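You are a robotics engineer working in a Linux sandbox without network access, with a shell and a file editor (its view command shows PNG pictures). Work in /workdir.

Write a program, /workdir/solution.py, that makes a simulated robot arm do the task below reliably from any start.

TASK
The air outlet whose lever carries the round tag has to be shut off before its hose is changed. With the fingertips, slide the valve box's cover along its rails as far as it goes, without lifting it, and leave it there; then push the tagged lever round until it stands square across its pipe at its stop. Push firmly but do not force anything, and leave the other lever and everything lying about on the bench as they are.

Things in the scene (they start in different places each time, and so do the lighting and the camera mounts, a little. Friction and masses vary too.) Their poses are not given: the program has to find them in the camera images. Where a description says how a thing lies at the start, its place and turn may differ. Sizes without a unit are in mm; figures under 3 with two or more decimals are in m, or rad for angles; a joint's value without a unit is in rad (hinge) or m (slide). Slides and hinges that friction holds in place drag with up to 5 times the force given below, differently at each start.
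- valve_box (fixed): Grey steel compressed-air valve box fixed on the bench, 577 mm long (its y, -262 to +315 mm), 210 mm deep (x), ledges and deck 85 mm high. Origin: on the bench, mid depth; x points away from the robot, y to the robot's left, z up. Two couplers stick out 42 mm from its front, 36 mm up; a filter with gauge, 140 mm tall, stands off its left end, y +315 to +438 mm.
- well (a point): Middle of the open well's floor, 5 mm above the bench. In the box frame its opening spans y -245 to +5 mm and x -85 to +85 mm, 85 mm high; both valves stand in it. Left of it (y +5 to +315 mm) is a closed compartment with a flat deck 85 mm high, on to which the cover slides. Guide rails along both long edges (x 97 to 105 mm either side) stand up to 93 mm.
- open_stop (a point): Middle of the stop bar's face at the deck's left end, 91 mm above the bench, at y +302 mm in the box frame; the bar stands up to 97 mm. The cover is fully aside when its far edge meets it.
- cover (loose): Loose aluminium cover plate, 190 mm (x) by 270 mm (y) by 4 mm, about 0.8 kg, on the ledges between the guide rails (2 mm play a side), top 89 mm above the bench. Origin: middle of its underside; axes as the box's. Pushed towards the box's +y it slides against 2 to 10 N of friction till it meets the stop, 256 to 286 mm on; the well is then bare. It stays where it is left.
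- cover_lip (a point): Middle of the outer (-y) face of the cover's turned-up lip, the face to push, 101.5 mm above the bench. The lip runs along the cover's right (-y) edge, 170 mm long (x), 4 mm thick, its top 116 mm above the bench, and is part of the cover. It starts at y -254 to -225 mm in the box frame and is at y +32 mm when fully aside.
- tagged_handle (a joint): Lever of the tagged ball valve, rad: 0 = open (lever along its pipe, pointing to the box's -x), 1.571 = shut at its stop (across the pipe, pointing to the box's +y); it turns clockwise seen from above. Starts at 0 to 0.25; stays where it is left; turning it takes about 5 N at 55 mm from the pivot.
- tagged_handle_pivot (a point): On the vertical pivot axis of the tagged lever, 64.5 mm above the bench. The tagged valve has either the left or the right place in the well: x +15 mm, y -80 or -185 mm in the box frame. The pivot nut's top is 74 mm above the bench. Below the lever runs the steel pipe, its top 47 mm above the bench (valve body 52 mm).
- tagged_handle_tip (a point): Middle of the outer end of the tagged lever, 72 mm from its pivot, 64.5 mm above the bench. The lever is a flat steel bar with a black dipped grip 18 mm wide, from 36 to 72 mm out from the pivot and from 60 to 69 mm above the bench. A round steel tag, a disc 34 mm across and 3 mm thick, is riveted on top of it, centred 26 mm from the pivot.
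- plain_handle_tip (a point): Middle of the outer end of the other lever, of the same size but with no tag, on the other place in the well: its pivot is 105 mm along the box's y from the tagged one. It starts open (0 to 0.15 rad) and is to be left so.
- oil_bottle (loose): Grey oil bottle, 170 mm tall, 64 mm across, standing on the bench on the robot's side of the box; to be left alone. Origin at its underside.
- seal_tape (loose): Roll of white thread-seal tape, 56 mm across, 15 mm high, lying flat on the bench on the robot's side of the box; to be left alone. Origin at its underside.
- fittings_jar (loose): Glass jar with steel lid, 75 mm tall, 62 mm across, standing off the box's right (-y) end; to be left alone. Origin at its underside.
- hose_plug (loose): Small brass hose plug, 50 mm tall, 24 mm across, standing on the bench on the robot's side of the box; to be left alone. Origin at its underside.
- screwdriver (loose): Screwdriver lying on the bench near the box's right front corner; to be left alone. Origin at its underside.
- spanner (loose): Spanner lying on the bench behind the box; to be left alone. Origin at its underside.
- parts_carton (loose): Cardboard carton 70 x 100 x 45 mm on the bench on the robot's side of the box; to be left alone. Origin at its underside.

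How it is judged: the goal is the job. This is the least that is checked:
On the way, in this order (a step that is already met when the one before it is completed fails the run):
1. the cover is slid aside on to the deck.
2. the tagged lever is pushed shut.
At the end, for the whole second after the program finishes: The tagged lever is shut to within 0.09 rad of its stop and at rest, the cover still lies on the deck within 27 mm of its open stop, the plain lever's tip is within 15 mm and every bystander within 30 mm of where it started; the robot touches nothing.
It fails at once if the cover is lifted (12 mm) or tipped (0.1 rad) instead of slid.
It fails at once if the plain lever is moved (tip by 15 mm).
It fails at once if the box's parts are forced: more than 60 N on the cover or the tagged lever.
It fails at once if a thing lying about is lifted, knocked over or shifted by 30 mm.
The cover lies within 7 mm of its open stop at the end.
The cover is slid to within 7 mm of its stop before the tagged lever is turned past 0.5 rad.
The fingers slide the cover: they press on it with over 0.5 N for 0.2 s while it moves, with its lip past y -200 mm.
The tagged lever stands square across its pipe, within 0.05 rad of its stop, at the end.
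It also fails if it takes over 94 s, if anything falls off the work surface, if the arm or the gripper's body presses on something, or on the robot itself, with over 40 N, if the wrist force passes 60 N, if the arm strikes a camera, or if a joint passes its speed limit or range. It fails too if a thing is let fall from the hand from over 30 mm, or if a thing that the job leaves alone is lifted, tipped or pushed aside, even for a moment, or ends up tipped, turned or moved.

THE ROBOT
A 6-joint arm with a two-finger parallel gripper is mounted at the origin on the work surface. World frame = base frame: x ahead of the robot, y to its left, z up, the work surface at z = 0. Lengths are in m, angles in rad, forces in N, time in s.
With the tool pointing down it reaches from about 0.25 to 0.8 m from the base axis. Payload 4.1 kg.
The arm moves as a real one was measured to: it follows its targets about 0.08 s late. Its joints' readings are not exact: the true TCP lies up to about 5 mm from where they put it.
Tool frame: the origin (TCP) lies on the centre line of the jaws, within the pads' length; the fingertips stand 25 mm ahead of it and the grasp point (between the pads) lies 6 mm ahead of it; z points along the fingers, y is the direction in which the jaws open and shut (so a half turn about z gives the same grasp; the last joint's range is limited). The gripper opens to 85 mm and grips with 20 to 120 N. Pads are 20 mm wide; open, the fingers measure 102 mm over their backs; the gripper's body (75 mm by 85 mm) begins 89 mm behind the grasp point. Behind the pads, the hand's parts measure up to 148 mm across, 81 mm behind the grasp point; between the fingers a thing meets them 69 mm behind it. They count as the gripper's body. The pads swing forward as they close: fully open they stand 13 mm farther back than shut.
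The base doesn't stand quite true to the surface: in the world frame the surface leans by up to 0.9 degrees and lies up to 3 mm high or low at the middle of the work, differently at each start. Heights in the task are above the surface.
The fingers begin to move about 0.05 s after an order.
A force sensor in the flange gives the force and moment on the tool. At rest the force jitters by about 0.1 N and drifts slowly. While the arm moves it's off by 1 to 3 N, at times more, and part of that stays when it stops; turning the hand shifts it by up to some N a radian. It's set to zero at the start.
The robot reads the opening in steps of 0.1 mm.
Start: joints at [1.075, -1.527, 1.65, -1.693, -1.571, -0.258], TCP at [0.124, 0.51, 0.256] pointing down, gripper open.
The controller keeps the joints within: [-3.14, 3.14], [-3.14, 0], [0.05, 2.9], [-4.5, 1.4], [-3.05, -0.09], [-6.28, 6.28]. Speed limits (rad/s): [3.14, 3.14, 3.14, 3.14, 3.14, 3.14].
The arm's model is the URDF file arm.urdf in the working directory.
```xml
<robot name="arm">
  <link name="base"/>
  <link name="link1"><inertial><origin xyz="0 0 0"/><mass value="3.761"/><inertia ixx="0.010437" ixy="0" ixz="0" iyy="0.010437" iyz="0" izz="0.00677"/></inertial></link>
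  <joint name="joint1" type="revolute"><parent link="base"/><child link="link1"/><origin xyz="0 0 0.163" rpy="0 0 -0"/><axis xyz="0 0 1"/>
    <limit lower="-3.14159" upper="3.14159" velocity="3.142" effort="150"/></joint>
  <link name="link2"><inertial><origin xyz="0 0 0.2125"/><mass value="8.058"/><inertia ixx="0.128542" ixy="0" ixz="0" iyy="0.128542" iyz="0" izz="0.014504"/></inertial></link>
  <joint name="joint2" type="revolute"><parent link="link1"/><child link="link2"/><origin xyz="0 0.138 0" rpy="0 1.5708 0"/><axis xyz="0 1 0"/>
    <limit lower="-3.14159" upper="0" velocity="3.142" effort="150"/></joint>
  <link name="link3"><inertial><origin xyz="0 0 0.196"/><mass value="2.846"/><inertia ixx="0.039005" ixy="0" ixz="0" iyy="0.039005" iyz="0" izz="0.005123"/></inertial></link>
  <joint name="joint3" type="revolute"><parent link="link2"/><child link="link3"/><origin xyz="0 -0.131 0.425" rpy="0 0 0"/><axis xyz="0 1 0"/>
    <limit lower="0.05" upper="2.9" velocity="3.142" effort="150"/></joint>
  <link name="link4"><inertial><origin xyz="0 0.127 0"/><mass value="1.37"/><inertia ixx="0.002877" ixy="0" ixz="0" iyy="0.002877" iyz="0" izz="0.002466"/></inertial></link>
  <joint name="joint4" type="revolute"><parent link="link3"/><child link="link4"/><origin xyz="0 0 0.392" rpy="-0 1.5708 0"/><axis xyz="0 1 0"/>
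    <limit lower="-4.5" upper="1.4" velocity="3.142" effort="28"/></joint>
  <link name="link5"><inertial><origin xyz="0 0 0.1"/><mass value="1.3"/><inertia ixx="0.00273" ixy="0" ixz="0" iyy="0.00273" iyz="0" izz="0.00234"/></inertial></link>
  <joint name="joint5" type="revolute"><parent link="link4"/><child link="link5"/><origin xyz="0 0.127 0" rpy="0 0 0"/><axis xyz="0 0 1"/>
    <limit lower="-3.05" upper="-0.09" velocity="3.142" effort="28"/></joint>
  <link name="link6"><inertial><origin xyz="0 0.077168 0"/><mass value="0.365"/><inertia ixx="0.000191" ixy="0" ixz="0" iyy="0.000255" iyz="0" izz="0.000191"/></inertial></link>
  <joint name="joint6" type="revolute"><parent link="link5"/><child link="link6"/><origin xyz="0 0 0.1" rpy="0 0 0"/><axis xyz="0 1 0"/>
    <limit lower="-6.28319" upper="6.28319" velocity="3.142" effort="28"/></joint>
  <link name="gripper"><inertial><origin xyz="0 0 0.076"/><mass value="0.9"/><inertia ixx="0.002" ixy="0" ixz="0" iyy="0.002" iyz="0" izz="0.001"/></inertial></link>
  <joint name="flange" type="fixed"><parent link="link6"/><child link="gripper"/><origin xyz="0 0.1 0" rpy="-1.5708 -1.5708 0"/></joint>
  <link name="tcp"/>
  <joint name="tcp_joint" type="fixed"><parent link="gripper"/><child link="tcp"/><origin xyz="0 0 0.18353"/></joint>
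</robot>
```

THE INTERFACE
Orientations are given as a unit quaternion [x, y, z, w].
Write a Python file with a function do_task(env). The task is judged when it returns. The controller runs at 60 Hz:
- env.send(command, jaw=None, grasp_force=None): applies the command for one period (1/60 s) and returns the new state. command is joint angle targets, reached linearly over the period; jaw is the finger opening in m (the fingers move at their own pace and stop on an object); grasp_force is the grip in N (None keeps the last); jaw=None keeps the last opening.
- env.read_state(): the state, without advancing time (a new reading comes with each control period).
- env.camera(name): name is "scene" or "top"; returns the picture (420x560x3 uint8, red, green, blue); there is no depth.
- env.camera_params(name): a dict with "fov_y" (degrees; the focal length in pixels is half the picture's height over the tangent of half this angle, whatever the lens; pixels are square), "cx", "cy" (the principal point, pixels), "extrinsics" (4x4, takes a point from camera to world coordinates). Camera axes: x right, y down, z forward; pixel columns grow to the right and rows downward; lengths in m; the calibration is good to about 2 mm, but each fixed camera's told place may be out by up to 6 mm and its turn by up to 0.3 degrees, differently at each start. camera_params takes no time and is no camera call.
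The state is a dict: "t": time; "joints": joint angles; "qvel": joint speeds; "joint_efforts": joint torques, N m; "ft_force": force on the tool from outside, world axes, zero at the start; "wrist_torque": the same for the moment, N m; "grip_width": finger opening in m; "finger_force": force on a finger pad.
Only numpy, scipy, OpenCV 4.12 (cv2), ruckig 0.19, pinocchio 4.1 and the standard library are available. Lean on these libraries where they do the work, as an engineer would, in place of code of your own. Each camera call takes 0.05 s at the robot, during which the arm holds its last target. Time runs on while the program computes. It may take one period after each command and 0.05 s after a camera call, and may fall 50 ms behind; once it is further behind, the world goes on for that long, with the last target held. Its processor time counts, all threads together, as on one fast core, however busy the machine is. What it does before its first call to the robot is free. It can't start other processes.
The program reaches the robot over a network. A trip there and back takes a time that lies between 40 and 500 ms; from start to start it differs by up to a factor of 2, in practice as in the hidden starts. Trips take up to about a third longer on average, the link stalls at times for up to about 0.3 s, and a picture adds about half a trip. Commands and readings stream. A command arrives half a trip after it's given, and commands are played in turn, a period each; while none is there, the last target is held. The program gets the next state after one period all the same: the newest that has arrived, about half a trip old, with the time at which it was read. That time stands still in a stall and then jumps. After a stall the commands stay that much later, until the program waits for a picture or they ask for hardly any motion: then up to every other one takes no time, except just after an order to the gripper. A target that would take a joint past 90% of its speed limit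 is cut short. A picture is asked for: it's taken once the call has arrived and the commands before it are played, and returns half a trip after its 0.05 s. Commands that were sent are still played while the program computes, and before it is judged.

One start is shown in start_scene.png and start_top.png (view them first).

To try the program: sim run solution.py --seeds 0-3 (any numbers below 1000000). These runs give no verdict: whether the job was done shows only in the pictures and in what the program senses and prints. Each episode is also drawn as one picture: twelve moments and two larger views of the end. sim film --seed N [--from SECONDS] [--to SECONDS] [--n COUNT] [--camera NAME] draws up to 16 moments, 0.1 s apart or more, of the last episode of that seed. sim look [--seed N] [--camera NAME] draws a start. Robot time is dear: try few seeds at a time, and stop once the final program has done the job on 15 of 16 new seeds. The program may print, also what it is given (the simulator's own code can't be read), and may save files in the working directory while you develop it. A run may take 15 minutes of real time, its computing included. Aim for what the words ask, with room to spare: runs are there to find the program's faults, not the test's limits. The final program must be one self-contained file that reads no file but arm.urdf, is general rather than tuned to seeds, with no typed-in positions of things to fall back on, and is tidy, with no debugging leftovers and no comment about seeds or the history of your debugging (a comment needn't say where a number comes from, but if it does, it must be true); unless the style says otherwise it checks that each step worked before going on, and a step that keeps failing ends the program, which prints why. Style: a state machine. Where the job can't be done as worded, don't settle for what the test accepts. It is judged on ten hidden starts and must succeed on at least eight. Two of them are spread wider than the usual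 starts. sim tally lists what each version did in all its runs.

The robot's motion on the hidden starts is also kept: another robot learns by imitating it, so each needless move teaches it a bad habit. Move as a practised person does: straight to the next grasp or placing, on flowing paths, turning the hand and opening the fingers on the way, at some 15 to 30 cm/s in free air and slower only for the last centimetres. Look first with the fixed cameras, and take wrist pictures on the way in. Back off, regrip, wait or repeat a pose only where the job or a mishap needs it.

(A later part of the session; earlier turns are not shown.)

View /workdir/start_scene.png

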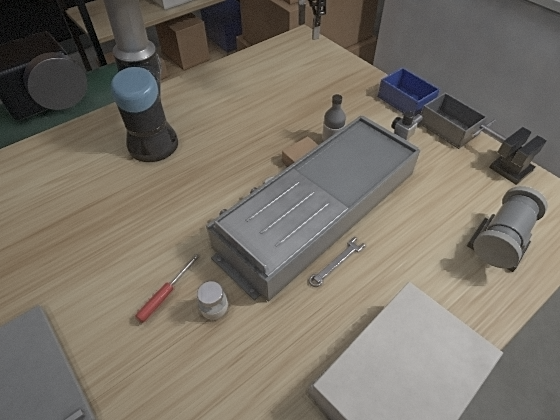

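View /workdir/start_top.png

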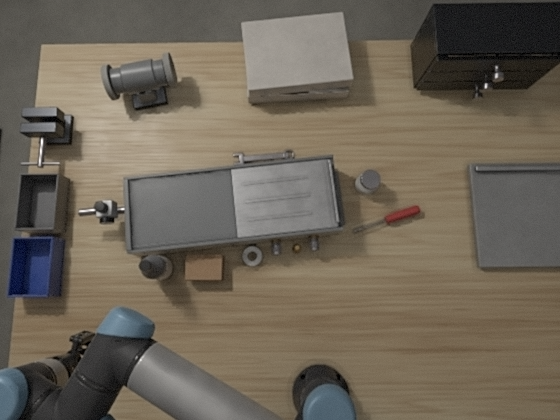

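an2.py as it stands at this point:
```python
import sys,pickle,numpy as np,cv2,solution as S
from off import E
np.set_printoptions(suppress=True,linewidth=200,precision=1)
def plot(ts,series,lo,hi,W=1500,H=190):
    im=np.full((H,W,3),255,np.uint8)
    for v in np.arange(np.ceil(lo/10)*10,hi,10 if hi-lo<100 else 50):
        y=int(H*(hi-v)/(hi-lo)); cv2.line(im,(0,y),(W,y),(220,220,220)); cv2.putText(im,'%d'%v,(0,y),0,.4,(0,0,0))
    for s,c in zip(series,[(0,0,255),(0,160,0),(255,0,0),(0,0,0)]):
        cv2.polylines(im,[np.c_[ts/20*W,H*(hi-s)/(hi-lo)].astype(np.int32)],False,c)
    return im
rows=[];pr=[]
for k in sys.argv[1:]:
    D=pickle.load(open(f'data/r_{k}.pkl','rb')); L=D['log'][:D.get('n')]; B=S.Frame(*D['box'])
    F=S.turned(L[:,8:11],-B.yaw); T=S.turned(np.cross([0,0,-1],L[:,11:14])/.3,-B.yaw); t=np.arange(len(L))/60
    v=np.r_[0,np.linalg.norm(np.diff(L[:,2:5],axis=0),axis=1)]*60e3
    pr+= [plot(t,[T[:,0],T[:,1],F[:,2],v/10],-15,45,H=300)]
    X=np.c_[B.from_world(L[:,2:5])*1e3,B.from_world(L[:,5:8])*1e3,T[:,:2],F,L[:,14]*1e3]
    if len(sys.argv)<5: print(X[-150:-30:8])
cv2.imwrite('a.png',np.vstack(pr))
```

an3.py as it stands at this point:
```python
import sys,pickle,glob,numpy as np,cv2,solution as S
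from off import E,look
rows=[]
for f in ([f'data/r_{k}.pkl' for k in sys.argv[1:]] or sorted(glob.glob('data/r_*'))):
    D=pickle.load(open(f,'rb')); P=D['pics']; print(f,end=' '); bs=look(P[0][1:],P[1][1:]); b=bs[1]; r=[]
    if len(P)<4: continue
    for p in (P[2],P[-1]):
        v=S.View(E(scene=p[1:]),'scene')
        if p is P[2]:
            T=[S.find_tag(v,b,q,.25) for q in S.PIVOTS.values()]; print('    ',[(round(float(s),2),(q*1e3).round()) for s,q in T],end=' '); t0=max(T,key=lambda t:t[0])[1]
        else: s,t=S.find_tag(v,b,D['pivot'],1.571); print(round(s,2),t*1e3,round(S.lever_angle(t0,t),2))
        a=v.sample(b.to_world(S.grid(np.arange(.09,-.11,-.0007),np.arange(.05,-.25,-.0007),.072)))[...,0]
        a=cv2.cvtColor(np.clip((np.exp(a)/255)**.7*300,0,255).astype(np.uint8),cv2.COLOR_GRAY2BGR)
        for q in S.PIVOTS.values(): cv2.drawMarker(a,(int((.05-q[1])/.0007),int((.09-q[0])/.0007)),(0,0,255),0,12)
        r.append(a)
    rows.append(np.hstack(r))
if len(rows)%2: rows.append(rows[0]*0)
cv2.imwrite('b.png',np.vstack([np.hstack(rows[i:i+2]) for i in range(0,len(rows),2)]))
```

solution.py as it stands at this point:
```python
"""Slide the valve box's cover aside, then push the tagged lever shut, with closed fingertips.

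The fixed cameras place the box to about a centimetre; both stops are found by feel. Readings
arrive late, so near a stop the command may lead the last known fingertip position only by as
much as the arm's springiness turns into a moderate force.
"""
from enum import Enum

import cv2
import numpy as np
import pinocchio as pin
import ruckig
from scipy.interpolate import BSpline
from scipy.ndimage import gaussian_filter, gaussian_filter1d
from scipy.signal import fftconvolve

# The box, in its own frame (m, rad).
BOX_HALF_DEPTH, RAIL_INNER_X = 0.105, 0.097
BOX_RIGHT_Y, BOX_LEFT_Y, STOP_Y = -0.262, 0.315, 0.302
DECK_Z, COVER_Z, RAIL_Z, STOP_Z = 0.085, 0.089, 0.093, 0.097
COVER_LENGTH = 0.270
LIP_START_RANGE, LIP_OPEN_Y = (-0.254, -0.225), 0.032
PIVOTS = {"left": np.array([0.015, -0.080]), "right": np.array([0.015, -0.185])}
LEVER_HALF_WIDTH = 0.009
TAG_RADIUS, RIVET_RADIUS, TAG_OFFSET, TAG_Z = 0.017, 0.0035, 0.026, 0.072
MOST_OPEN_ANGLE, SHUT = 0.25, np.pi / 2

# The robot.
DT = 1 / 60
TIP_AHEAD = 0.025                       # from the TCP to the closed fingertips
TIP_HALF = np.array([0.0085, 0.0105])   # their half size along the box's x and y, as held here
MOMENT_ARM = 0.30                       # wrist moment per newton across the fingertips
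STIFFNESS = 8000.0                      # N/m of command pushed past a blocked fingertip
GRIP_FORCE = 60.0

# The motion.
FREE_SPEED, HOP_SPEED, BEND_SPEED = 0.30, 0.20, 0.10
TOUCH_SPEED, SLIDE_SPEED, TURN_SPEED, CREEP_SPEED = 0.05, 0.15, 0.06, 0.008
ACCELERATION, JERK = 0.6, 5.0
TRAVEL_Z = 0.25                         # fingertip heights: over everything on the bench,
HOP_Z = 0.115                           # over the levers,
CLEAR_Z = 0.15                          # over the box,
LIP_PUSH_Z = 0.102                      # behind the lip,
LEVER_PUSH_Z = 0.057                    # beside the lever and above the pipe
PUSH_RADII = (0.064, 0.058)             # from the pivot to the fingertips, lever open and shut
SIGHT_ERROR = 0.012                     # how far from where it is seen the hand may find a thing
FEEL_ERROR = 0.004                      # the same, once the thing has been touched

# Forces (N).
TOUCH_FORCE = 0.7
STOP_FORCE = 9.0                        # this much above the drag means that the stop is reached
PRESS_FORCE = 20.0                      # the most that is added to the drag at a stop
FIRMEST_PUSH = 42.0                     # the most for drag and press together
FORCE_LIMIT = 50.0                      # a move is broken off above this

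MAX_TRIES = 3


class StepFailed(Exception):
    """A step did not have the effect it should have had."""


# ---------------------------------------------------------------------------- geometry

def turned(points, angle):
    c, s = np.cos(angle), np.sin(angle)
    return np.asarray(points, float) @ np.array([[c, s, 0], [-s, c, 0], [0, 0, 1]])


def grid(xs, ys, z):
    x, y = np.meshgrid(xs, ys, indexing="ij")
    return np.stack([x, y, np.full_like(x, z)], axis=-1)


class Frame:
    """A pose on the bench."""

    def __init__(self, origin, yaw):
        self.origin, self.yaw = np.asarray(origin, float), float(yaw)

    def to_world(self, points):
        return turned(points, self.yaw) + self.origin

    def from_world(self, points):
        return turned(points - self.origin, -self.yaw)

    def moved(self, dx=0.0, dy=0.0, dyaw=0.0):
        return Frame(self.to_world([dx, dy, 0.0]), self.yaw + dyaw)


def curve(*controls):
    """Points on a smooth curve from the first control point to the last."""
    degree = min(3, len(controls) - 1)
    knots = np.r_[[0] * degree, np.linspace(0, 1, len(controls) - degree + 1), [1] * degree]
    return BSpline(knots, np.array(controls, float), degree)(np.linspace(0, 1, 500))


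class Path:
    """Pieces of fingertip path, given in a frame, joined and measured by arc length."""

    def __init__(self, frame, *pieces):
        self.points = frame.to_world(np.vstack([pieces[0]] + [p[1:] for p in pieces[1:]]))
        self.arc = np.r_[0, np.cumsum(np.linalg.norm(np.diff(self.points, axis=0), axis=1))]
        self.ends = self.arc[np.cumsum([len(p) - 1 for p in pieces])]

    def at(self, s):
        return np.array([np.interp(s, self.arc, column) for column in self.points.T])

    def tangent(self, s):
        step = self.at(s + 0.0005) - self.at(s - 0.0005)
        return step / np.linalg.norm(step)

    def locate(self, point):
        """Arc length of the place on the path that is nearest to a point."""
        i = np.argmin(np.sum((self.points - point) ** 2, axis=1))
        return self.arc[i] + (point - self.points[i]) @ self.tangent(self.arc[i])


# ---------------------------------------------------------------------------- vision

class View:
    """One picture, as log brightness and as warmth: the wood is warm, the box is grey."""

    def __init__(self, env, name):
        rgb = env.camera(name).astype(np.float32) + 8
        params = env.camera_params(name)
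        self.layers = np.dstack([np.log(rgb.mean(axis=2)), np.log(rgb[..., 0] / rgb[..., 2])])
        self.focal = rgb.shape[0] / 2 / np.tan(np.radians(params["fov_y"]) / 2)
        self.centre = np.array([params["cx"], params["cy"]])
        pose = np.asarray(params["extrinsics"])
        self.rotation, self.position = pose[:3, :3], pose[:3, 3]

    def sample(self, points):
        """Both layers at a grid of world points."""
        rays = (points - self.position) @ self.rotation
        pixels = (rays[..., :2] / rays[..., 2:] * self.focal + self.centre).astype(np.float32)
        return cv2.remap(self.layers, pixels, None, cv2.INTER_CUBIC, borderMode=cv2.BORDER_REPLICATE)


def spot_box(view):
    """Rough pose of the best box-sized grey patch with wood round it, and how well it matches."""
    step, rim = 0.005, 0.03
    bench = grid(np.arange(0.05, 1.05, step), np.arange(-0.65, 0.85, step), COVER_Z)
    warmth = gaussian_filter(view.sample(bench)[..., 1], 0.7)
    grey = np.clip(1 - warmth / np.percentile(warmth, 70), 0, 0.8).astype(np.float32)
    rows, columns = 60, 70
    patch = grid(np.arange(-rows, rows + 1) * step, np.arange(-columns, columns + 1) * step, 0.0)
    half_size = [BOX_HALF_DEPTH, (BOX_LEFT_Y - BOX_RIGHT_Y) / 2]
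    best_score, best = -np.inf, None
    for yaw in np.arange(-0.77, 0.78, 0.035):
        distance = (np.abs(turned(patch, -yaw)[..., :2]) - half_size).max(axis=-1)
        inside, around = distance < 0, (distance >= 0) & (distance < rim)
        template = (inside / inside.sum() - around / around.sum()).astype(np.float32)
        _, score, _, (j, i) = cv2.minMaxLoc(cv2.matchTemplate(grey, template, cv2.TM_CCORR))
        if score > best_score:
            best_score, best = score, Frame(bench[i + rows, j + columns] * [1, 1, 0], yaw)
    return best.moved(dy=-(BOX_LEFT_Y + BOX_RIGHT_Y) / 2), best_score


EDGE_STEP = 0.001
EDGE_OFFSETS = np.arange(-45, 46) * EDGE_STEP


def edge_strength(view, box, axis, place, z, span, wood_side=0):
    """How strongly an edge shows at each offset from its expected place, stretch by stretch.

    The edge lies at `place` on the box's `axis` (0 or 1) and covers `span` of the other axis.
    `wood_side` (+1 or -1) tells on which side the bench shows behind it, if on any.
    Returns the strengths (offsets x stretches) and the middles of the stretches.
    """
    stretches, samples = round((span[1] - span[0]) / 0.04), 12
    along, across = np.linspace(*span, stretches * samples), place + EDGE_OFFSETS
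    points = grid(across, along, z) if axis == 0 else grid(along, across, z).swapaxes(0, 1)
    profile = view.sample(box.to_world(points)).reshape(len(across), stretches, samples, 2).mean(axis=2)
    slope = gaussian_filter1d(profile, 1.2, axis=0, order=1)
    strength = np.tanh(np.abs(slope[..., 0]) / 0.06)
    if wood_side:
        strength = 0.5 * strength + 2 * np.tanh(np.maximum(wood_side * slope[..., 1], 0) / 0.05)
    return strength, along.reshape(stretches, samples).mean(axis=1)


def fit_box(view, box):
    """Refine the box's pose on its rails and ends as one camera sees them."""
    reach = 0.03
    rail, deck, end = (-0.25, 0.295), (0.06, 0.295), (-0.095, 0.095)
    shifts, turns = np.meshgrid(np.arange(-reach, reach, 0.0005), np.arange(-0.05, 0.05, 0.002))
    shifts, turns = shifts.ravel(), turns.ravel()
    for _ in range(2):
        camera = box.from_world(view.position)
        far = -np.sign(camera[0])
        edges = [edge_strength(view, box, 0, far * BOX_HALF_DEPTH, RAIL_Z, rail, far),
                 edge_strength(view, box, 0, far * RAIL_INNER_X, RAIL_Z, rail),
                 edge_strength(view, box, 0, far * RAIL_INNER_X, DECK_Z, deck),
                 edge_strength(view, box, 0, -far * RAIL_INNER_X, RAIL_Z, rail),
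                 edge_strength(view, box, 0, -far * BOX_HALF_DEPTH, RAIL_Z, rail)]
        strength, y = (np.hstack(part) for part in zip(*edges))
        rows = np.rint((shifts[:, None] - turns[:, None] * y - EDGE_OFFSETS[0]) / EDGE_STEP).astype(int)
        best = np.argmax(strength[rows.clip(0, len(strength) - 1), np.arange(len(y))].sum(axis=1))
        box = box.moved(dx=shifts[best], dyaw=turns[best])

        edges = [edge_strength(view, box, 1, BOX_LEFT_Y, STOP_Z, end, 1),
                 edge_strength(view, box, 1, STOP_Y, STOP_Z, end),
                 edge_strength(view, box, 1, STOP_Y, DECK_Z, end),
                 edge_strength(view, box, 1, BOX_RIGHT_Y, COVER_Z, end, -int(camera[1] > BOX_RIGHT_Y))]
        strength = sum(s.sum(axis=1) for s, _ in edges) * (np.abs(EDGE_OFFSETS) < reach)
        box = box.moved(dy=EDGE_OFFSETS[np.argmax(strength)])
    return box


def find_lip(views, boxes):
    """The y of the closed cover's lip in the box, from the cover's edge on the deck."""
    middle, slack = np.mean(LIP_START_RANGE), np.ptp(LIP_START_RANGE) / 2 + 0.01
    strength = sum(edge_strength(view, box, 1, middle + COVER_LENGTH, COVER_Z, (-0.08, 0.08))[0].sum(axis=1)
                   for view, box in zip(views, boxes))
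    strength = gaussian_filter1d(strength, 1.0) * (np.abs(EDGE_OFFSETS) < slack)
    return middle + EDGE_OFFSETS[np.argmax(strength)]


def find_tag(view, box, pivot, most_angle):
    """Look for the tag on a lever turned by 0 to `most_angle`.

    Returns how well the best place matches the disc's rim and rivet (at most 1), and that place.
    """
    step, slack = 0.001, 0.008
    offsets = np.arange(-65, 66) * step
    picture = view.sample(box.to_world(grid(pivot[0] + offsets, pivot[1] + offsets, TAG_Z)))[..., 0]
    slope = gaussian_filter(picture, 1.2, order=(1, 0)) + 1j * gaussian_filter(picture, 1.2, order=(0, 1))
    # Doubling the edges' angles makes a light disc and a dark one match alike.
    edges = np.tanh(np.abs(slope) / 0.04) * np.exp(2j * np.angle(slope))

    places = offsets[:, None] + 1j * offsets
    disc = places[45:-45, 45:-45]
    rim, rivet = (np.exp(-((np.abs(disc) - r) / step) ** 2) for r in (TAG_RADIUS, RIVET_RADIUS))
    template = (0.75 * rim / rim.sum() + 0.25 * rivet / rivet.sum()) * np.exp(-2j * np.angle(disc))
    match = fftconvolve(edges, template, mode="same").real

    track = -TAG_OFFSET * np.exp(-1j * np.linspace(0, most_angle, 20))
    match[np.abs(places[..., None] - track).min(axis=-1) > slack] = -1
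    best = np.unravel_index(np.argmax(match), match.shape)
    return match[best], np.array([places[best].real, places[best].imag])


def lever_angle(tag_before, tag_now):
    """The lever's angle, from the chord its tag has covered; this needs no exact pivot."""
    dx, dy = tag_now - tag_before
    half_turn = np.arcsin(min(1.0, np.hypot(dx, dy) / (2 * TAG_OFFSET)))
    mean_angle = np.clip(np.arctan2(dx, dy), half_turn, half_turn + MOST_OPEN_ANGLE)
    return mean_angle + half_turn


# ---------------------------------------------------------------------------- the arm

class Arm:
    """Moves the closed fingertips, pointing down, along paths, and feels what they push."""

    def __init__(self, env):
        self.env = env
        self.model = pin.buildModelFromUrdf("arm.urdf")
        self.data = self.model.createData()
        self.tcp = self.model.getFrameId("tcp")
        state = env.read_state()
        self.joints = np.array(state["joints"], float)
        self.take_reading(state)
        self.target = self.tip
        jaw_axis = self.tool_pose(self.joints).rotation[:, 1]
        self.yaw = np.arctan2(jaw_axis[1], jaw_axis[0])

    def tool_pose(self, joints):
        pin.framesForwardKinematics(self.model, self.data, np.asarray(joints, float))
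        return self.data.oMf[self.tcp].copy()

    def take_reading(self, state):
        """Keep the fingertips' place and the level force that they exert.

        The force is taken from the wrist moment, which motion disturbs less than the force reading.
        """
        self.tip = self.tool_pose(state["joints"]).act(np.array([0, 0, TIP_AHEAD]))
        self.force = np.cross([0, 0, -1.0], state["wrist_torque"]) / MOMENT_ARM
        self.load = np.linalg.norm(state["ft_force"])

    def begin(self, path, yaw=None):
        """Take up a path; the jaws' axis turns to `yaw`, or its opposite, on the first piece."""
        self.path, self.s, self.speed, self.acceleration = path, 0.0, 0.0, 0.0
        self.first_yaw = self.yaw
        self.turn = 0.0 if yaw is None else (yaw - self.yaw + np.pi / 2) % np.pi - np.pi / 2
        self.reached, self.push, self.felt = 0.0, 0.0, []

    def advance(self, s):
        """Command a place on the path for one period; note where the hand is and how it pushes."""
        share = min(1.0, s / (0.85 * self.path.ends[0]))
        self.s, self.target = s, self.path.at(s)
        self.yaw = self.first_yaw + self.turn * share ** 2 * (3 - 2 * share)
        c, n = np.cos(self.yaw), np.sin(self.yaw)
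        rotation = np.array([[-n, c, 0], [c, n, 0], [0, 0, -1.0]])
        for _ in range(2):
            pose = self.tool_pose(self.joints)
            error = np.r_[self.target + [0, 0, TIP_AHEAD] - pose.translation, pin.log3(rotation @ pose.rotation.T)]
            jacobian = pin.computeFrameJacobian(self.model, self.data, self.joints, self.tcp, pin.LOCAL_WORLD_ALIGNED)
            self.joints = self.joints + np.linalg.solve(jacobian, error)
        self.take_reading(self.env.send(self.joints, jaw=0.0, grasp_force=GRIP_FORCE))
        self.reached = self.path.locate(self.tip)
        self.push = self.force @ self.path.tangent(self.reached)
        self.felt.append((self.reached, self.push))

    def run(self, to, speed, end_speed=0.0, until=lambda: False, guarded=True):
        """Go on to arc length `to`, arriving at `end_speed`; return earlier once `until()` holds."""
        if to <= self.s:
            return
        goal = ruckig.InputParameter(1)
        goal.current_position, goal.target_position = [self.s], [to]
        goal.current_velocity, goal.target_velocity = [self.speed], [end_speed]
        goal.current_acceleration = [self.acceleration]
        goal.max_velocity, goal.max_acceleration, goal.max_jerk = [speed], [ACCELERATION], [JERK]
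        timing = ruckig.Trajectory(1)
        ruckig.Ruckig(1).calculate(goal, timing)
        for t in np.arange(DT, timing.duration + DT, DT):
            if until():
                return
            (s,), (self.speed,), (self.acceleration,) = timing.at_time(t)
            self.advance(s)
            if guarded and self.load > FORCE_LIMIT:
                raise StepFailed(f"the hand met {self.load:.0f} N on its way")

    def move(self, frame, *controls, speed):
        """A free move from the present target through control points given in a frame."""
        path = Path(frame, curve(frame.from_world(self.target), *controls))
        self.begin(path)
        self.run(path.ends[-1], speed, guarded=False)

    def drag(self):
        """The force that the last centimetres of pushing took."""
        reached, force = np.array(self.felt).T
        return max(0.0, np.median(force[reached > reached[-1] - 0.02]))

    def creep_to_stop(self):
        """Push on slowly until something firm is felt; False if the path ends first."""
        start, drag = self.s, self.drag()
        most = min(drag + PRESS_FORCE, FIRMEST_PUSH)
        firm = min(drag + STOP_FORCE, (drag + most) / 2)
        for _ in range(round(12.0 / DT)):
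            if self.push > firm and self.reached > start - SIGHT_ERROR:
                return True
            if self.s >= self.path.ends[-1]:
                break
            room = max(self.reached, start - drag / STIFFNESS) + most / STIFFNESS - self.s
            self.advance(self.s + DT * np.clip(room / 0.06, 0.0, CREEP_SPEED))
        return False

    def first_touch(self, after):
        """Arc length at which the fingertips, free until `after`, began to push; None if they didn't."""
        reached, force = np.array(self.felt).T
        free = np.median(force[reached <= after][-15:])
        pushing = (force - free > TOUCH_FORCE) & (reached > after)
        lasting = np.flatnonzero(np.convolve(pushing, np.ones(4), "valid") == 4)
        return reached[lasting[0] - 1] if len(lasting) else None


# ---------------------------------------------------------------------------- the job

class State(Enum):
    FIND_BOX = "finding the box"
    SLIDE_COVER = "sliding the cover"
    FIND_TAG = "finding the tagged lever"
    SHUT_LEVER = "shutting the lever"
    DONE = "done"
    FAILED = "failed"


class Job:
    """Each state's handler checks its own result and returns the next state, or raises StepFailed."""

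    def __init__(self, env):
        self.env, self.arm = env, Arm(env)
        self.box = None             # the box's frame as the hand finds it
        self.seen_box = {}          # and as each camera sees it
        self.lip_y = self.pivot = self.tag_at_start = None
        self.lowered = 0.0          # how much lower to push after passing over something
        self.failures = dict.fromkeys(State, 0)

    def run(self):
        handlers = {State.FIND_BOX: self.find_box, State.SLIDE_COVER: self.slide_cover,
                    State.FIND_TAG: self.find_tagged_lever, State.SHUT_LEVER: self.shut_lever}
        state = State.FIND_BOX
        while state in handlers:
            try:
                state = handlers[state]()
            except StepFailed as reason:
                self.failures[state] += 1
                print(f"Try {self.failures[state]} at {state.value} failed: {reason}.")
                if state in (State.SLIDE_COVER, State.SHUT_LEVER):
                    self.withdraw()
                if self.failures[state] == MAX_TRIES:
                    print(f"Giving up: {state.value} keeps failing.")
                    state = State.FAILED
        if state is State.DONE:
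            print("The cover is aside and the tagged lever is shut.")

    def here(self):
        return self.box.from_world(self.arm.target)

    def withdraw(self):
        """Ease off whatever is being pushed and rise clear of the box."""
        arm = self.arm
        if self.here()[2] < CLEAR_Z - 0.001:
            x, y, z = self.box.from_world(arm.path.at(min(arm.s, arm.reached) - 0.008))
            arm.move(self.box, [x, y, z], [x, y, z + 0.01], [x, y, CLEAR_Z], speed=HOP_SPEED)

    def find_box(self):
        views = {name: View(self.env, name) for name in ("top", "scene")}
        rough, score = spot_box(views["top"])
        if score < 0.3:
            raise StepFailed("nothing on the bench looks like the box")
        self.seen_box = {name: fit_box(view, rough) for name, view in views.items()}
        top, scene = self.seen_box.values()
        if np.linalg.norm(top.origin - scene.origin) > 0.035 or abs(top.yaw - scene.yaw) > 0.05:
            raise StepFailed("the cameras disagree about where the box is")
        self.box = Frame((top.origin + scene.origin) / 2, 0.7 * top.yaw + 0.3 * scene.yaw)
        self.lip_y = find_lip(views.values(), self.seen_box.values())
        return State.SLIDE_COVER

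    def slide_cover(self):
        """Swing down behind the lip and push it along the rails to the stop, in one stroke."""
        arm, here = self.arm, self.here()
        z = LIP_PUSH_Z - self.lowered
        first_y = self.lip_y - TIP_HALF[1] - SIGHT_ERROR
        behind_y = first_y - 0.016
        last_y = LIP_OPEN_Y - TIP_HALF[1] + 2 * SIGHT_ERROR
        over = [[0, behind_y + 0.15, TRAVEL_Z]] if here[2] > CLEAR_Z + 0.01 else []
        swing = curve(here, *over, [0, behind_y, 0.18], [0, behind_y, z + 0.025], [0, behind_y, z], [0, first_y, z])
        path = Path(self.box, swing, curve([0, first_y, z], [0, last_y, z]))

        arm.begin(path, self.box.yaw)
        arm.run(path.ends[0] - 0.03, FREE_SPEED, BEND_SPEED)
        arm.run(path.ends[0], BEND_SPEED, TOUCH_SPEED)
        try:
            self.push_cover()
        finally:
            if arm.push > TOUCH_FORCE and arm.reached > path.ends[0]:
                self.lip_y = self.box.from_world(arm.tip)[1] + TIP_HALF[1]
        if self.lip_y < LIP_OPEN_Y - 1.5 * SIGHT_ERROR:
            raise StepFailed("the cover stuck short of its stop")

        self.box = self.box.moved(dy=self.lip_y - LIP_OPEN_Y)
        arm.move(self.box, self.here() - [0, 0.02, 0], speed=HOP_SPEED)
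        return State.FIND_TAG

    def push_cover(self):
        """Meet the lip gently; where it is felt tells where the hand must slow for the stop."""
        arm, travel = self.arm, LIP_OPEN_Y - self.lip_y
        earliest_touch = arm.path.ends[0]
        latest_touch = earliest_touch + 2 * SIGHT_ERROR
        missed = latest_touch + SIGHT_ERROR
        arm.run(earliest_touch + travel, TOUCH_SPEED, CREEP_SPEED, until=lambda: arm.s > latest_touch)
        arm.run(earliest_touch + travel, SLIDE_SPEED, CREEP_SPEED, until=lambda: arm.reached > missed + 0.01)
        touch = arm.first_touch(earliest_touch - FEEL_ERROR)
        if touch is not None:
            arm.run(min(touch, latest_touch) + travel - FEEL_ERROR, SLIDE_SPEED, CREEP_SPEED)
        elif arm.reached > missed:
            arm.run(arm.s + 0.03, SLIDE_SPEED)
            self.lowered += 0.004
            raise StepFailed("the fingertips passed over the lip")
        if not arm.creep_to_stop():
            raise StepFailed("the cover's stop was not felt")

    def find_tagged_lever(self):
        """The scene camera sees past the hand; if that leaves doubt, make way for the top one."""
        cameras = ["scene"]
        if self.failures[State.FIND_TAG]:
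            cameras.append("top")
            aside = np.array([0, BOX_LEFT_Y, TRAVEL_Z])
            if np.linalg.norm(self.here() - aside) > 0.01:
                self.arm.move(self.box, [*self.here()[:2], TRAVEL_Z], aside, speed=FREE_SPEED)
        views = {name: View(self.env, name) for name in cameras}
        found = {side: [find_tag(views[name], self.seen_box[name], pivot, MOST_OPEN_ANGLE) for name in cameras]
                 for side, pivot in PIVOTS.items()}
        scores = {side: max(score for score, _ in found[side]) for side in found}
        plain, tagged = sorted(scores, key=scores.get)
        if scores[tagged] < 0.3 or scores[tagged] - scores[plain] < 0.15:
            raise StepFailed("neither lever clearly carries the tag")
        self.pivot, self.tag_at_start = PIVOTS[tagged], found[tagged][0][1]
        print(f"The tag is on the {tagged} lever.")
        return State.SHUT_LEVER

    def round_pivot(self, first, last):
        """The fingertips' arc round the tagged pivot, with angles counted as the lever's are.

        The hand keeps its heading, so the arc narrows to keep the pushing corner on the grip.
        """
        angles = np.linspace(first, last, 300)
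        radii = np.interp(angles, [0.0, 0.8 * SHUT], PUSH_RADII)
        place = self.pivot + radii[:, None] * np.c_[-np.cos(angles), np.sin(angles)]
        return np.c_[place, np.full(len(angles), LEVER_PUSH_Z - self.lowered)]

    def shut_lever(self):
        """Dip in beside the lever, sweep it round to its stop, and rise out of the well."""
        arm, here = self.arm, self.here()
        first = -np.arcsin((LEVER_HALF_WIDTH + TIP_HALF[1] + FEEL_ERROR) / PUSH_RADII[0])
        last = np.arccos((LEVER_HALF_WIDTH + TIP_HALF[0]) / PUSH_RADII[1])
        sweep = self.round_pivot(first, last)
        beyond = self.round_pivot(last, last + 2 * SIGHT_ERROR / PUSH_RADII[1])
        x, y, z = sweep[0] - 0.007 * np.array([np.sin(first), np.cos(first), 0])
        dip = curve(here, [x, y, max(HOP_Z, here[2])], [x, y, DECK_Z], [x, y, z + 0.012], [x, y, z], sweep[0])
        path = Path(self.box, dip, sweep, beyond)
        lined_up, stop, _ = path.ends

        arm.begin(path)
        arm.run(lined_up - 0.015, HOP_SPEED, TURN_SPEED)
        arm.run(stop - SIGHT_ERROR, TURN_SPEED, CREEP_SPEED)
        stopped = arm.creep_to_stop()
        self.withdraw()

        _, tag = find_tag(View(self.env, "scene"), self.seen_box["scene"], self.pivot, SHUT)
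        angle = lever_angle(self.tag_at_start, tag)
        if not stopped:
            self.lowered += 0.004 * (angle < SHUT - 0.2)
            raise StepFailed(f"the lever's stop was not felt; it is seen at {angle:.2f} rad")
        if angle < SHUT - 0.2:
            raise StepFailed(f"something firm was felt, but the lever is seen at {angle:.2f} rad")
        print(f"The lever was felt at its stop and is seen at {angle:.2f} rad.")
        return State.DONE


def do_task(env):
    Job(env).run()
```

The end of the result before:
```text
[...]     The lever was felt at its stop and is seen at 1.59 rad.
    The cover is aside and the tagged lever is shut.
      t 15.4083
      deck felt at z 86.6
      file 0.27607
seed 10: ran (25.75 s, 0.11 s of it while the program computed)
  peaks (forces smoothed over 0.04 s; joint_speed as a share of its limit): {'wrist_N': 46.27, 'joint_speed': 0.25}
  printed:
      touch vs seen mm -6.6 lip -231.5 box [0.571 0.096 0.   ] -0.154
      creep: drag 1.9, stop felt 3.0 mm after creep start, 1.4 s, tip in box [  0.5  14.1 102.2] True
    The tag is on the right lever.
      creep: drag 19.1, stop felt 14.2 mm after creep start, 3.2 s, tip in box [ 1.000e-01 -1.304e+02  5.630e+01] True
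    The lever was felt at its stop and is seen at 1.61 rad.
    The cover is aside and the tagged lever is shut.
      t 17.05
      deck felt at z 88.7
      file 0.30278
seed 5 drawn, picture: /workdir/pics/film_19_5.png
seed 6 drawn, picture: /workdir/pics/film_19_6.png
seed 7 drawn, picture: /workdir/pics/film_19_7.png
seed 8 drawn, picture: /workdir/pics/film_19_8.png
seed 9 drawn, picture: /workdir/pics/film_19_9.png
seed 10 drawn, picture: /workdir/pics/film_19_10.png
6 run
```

```bash
cd /workdir; python an2.py 0.26452 0.30410 0.24302 0.29011 0.30278; python an3.py 0.26452 0.30410 0.24302 0.29011 0.27607 0.30278
```

View /workdir/a.png

View /workdir/b.png

```text
data/r_0.26452.pkl box 0.57 [0.585 0.12 ] -0.099 diff [1.1 0.9] 0.014 lip -231.5 [np.float64(-229.5), np.float64(-232.5)] 0.56
     [(0.87, array([-24.,  -2.])), (0.12, array([-21.,  -5.]))] 0.91 [ 2. 21.] 1.58
data/r_0.30410.pkl box 0.55 [0.524 0.099] -0.054 diff [0.2 3. ] 0.002 lip -232.5 [np.float64(-232.5), np.float64(-232.5)] 0.59
     [(0.8, array([-24.,   3.])), (0.14, array([-21.,   4.]))] 0.91 [ 2. 23.] 1.6
data/r_0.24302.pkl box 0.51 [0.499 0.278] -0.123 diff [-5.5 13.7] 0.008 lip -240.5 [np.float64(-240.5), np.float64(-246.5)] 0.53
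     [(0.25, array([-23.,  -2.])), (0.65, array([-25.,  -5.]))] 0.49 [-1. 18.] 1.5
data/r_0.29011.pkl box 0.55 [0.51 0.2 ] 0.129 diff [ 6.6 -4.4] -0.004 lip -228.5 [np.float64(-229.5), np.float64(-227.5)] 0.5
     [(0.6, array([-25.,   8.])), (0.19, array([-28.,   2.]))] 0.64 [ 2. 30.] 1.62
data/r_0.27607.pkl box 0.6 [0.541 0.155] 0.122 diff [-11.3   1.4] 0.002 lip -225.5 [np.float64(-225.5), np.float64(-226.5)] 0.52
     [(0.9, array([-24.,   4.])), (0.11, array([-21.,   8.]))] 0.77 [ 2. 25.] 1.59
data/r_0.30278.pkl box 0.57 [0.57  0.093] -0.154 diff [1.4 5.9] 0.0 lip -231.5 [np.float64(-232.5), np.float64(-231.5)] 0.52
     [(0.27, array([-20.,   8.])), (0.89, array([-25.,   0.]))] 0.87 [ 2. 24.] 1.61
```

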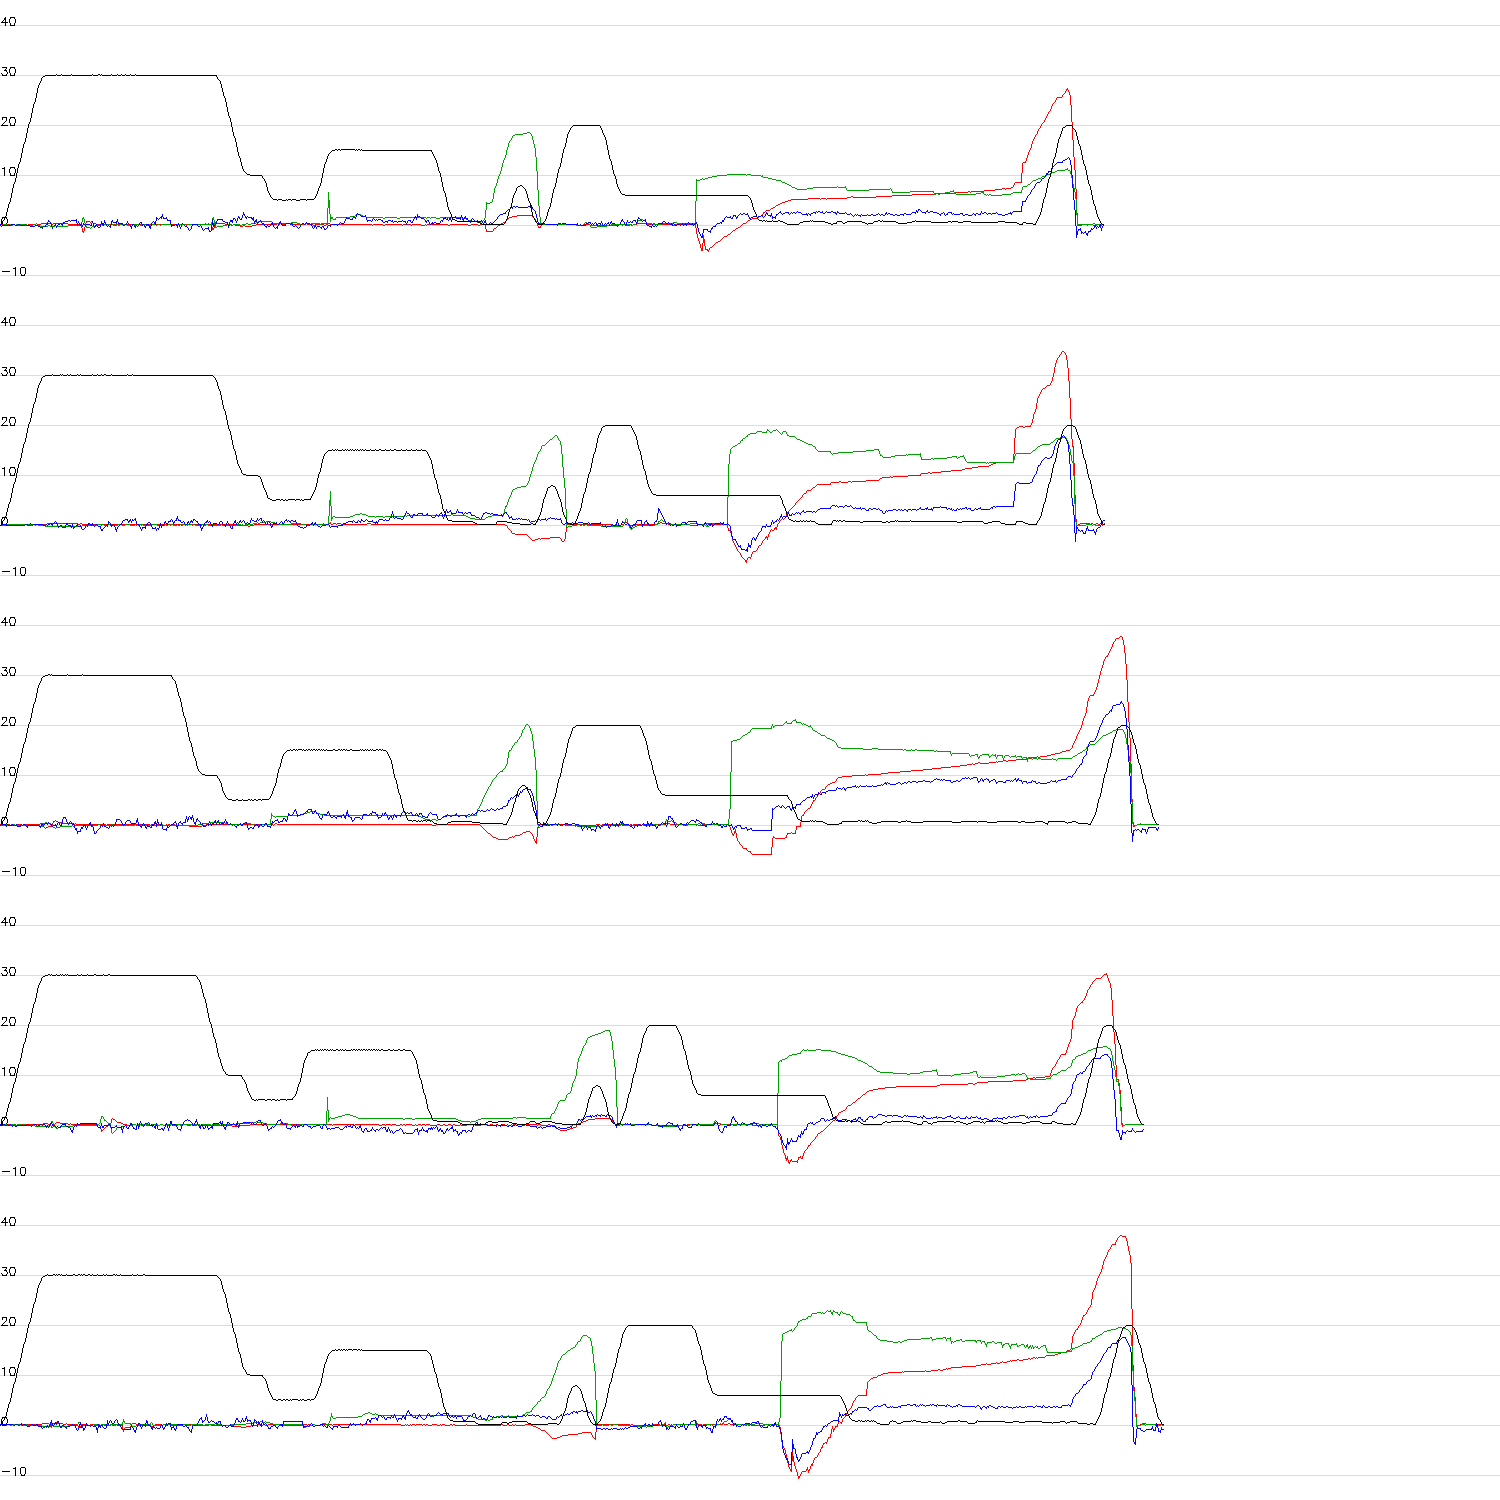

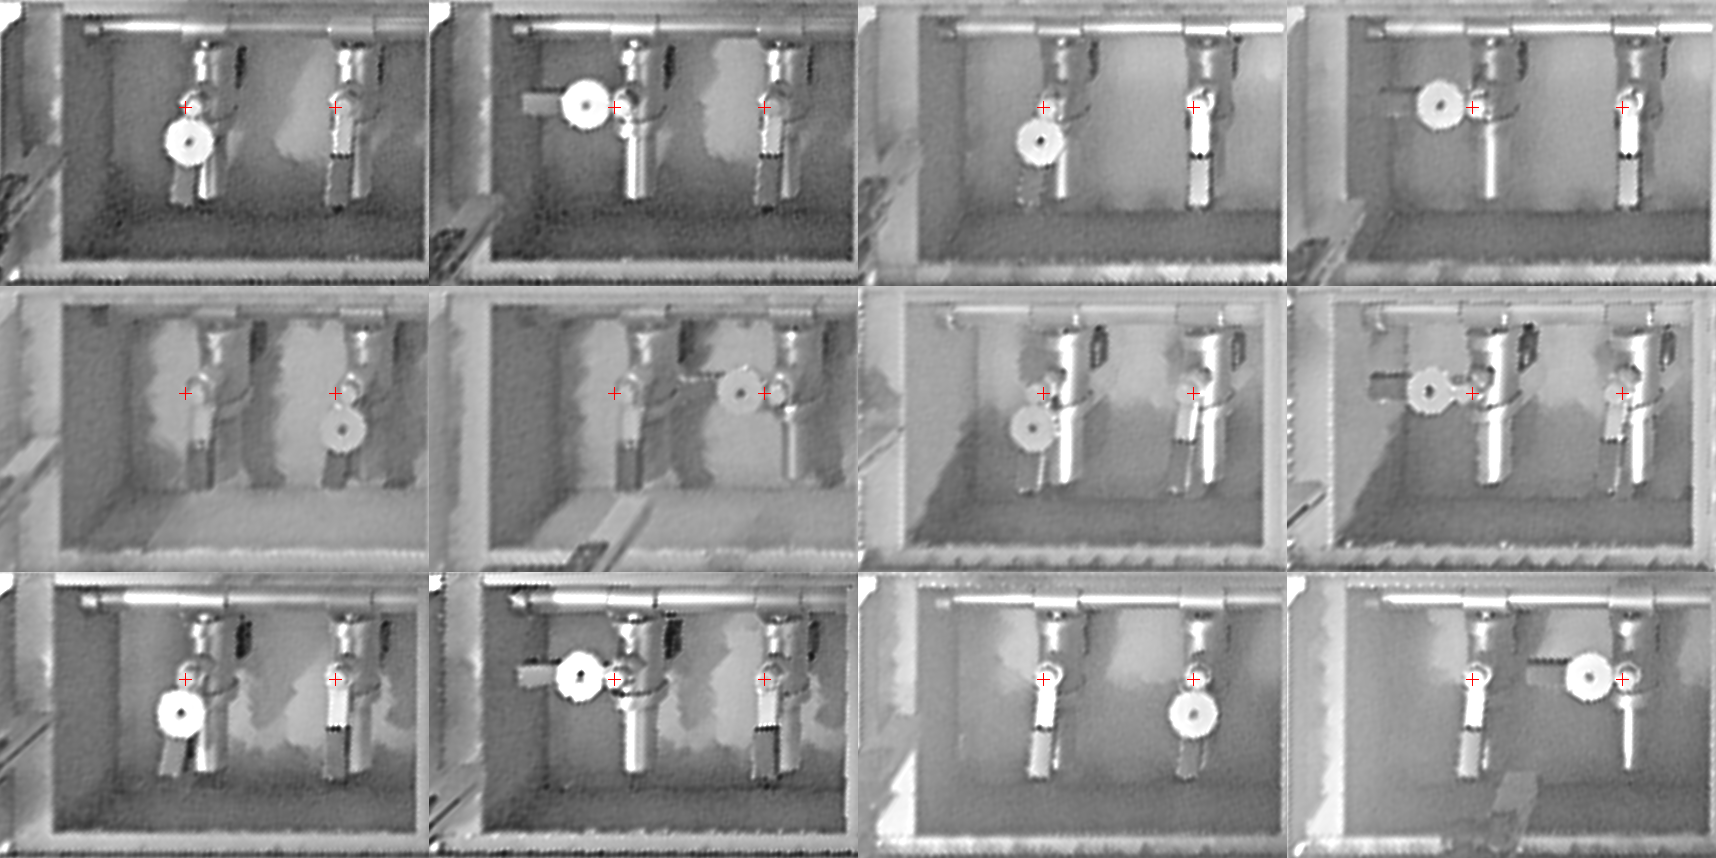

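```bash
cd /workdir; python - <<'E'
s=open('solution.py').read()
def rep(a,b):
    global s
    assert s.count(a)==1,a
    s=s.replace(a,b)
def between(a,b,new):
    global s
    i=s.index(a); j=s.index(b,i); s=s[:i]+new+s[j:]
rep('''TIP_AHEAD = 0.025                       # from the TCP to the closed fingertips
TIP_HALF = np.array([0.0085, 0.0105]) ''','''TIP_AHEAD = 0.028                       # from the TCP as read to where the closed fingertips touch
TIP_HALF = np.array([0.0075, 0.0110]) ''')
rep('FEEL_ERROR = 0.004','FEEL_ERROR = 0.005')
between('STOP_FORCE =','FORCE_LIMIT =','''FIRM_PUSH = 32.0                        # at a stop, drag and added press should come to about this,
PRESS_RANGE = (10.0, 20.0)              # with the added press kept in this range
''')
between('        most = min(drag','        for _ in range(round(12.0','''        press = np.clip(FIRM_PUSH - drag, *PRESS_RANGE)
        firm, most = drag + press / 2, drag + press
''')
rep('round(12.0 / DT)','round(CREEP_TIMEOUT / DT)')
rep('MAX_TRIES = 3','MAX_TRIES = 3\nCREEP_TIMEOUT = 15.0')
between('        pushing = (force - free','\n\n# ------','''        pushing = (force - free > TOUCH_FORCE) & (reached > after)
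        goes_on = np.convolve(pushing, np.ones(12))[11:] >= 4
        onsets = np.flatnonzero(pushing & goes_on)
        return reached[onsets[0] - 1] if len(onsets) else None
''')
rep('step, slack = 0.001, 0.008','step, slack = 0.001, 0.013')
rep('np.arange(-65, 66)','np.arange(-70, 71)')
rep('places[45:-45, 45:-45]','places[50:-50, 50:-50]')
rep('LEVER_HALF_WIDTH + TIP_HALF[1] + FEEL_ERROR) /','LEVER_HALF_WIDTH + TIP_HALF[1] + FEEL_ERROR / 2) /')
open('solution.py','w').write(s)
E
python an3.py | grep -v box; (cat solution.py; echo PROBE=True; cat wrap.py) > dev.py; sim run dev.py --seeds 7,10,11,12 || true
```

```text
     [(0.25, array([-23.,  -2.])), (0.65, array([-25.,  -5.]))] 0.57 [ 1. 17.] 1.58
     [(0.15, array([-22.,  -8.])), (0.76, array([-24.,   5.]))] 0.7 [ 1. 26.] 1.55
     [(0.15, array([-22., -10.])), (0.56, array([-24.,   1.]))] 0.56 [ 1. 25.] 1.54
     [(0.87, array([-24.,  -2.])), (0.2, array([-20.,  18.]))] 0.91 [ 2. 21.] 1.58
     [(0.17, array([-15.,   1.])), (0.9, array([-24.,   0.]))] 0.89 [ 2. 25.] 1.57
     [(0.9, array([-24.,   4.])), (0.15, array([-28.,  19.]))] 0.77 [ 2. 25.] 1.59
     [(0.6, array([-25.,   8.])), (0.23, array([-16.,   7.]))] 0.64 [ 2. 30.] 1.62
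     [(0.27, array([-20.,   8.])), (0.89, array([-25.,   0.]))] 0.87 [ 2. 24.] 1.61
     [(0.8, array([-24.,   3.])), (0.14, array([-21.,   4.]))] 0.91 [ 2. 23.] 1.6
seed 7: ran (25.63 s, 0.13 s of it while the program computed)
  peaks (forces smoothed over 0.04 s; joint_speed as a share of its limit): {'wrist_N': 43.24, 'joint_speed': 0.25}
  printed:
      touch vs seen mm -7.3 lip -240.5 box [0.496 0.285 0.   ] -0.121
      creep: drag 1.9, stop felt 4.9 mm after creep start, 1.5 s, tip in box [  0.7  13.6 102.2] True
    The tag is on the right lever.
      creep: drag 17.4, stop felt 18.4 mm after creep start, 3.9 s, tip in box [   4.9 -129.    56.4] True
    The lever was felt at its stop and is seen at 1.58 rad.
    The cover is aside and the tagged lever is shut.
      t 17.05
      deck felt at z 88.4
      file 0.24302
seed 10: ran (27.65 s, 0.11 s of it while the program computed)
  peaks (forces smoothed over 0.04 s; joint_speed as a share of its limit): {'wrist_N': 38.92, 'joint_speed': 0.25}
  printed:
      touch vs seen mm -6.6 lip -231.5 box [0.571 0.096 0.   ] -0.154
      creep: drag 1.9, stop felt 4.7 mm after creep start, 1.8 s, tip in box [  0.5  14.1 102.2] True
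    The tag is on the right lever.
      creep: drag 19.3, stop felt 13.1 mm after creep start, 3.8 s, tip in box [  -0.  -130.5   56.4] True
    The lever was felt at its stop and is seen at 1.61 rad.
    The cover is aside and the tagged lever is shut.
      t 17.9333
      deck felt at z 85.7
      file 0.30278
seed 11: ran (28.37 s, 0.08 s of it while the program computed)
  peaks (forces smoothed over 0.04 s; joint_speed as a share of its limit): {'wrist_N': 40.52, 'joint_speed': 0.25}
  printed:
      touch vs seen mm 3.3 lip -249.5 box [0.564 0.086 0.   ] -0.205
      creep: drag 0.9, stop felt 6.3 mm after creep start, 1.9 s, tip in box [  0.2  25.6 102. ] True
    The tag is on the left lever.
      creep: drag 16.4, stop felt 19.5 mm after creep start, 4.3 s, tip in box [  6.1 -23.8  56.4] True
    The lever was felt at its stop and is seen at 1.55 rad.
    The cover is aside and the tagged lever is shut.
      t 18.1833
      deck felt at z 82.7
      file 0.25308
seed 12: ran (26.97 s, 0.07 s of it while the program computed)
  peaks (forces smoothed over 0.04 s; joint_speed as a share of its limit): {'wrist_N': 39.67, 'joint_speed': 0.24}
  printed:
      touch vs seen mm -1.0 lip -239.5 box [0.557 0.197 0.   ] -0.142
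      creep: drag 1.5, stop felt 8.4 mm after creep start, 2.2 s, tip in box [  0.4  23.6 101.9] True
    The tag is on the right lever.
      creep: drag 17.2, stop felt 13.5 mm after creep start, 3.2 s, tip in box [   0.3 -130.2   56.3] True
    The lever was felt at its stop and is seen at 1.58 rad.
    The cover is aside and the tagged lever is shut.
      t 17.4917
      deck felt at z 86.3
      file 0.25979
seed 7 drawn, picture: /workdir/pics/film_23_7.png
seed 10 drawn, picture: /workdir/pics/film_23_10.png
seed 11 drawn, picture: /workdir/pics/film_23_11.png
seed 12 drawn, picture: /workdir/pics/film_23_12.png
4 run
```

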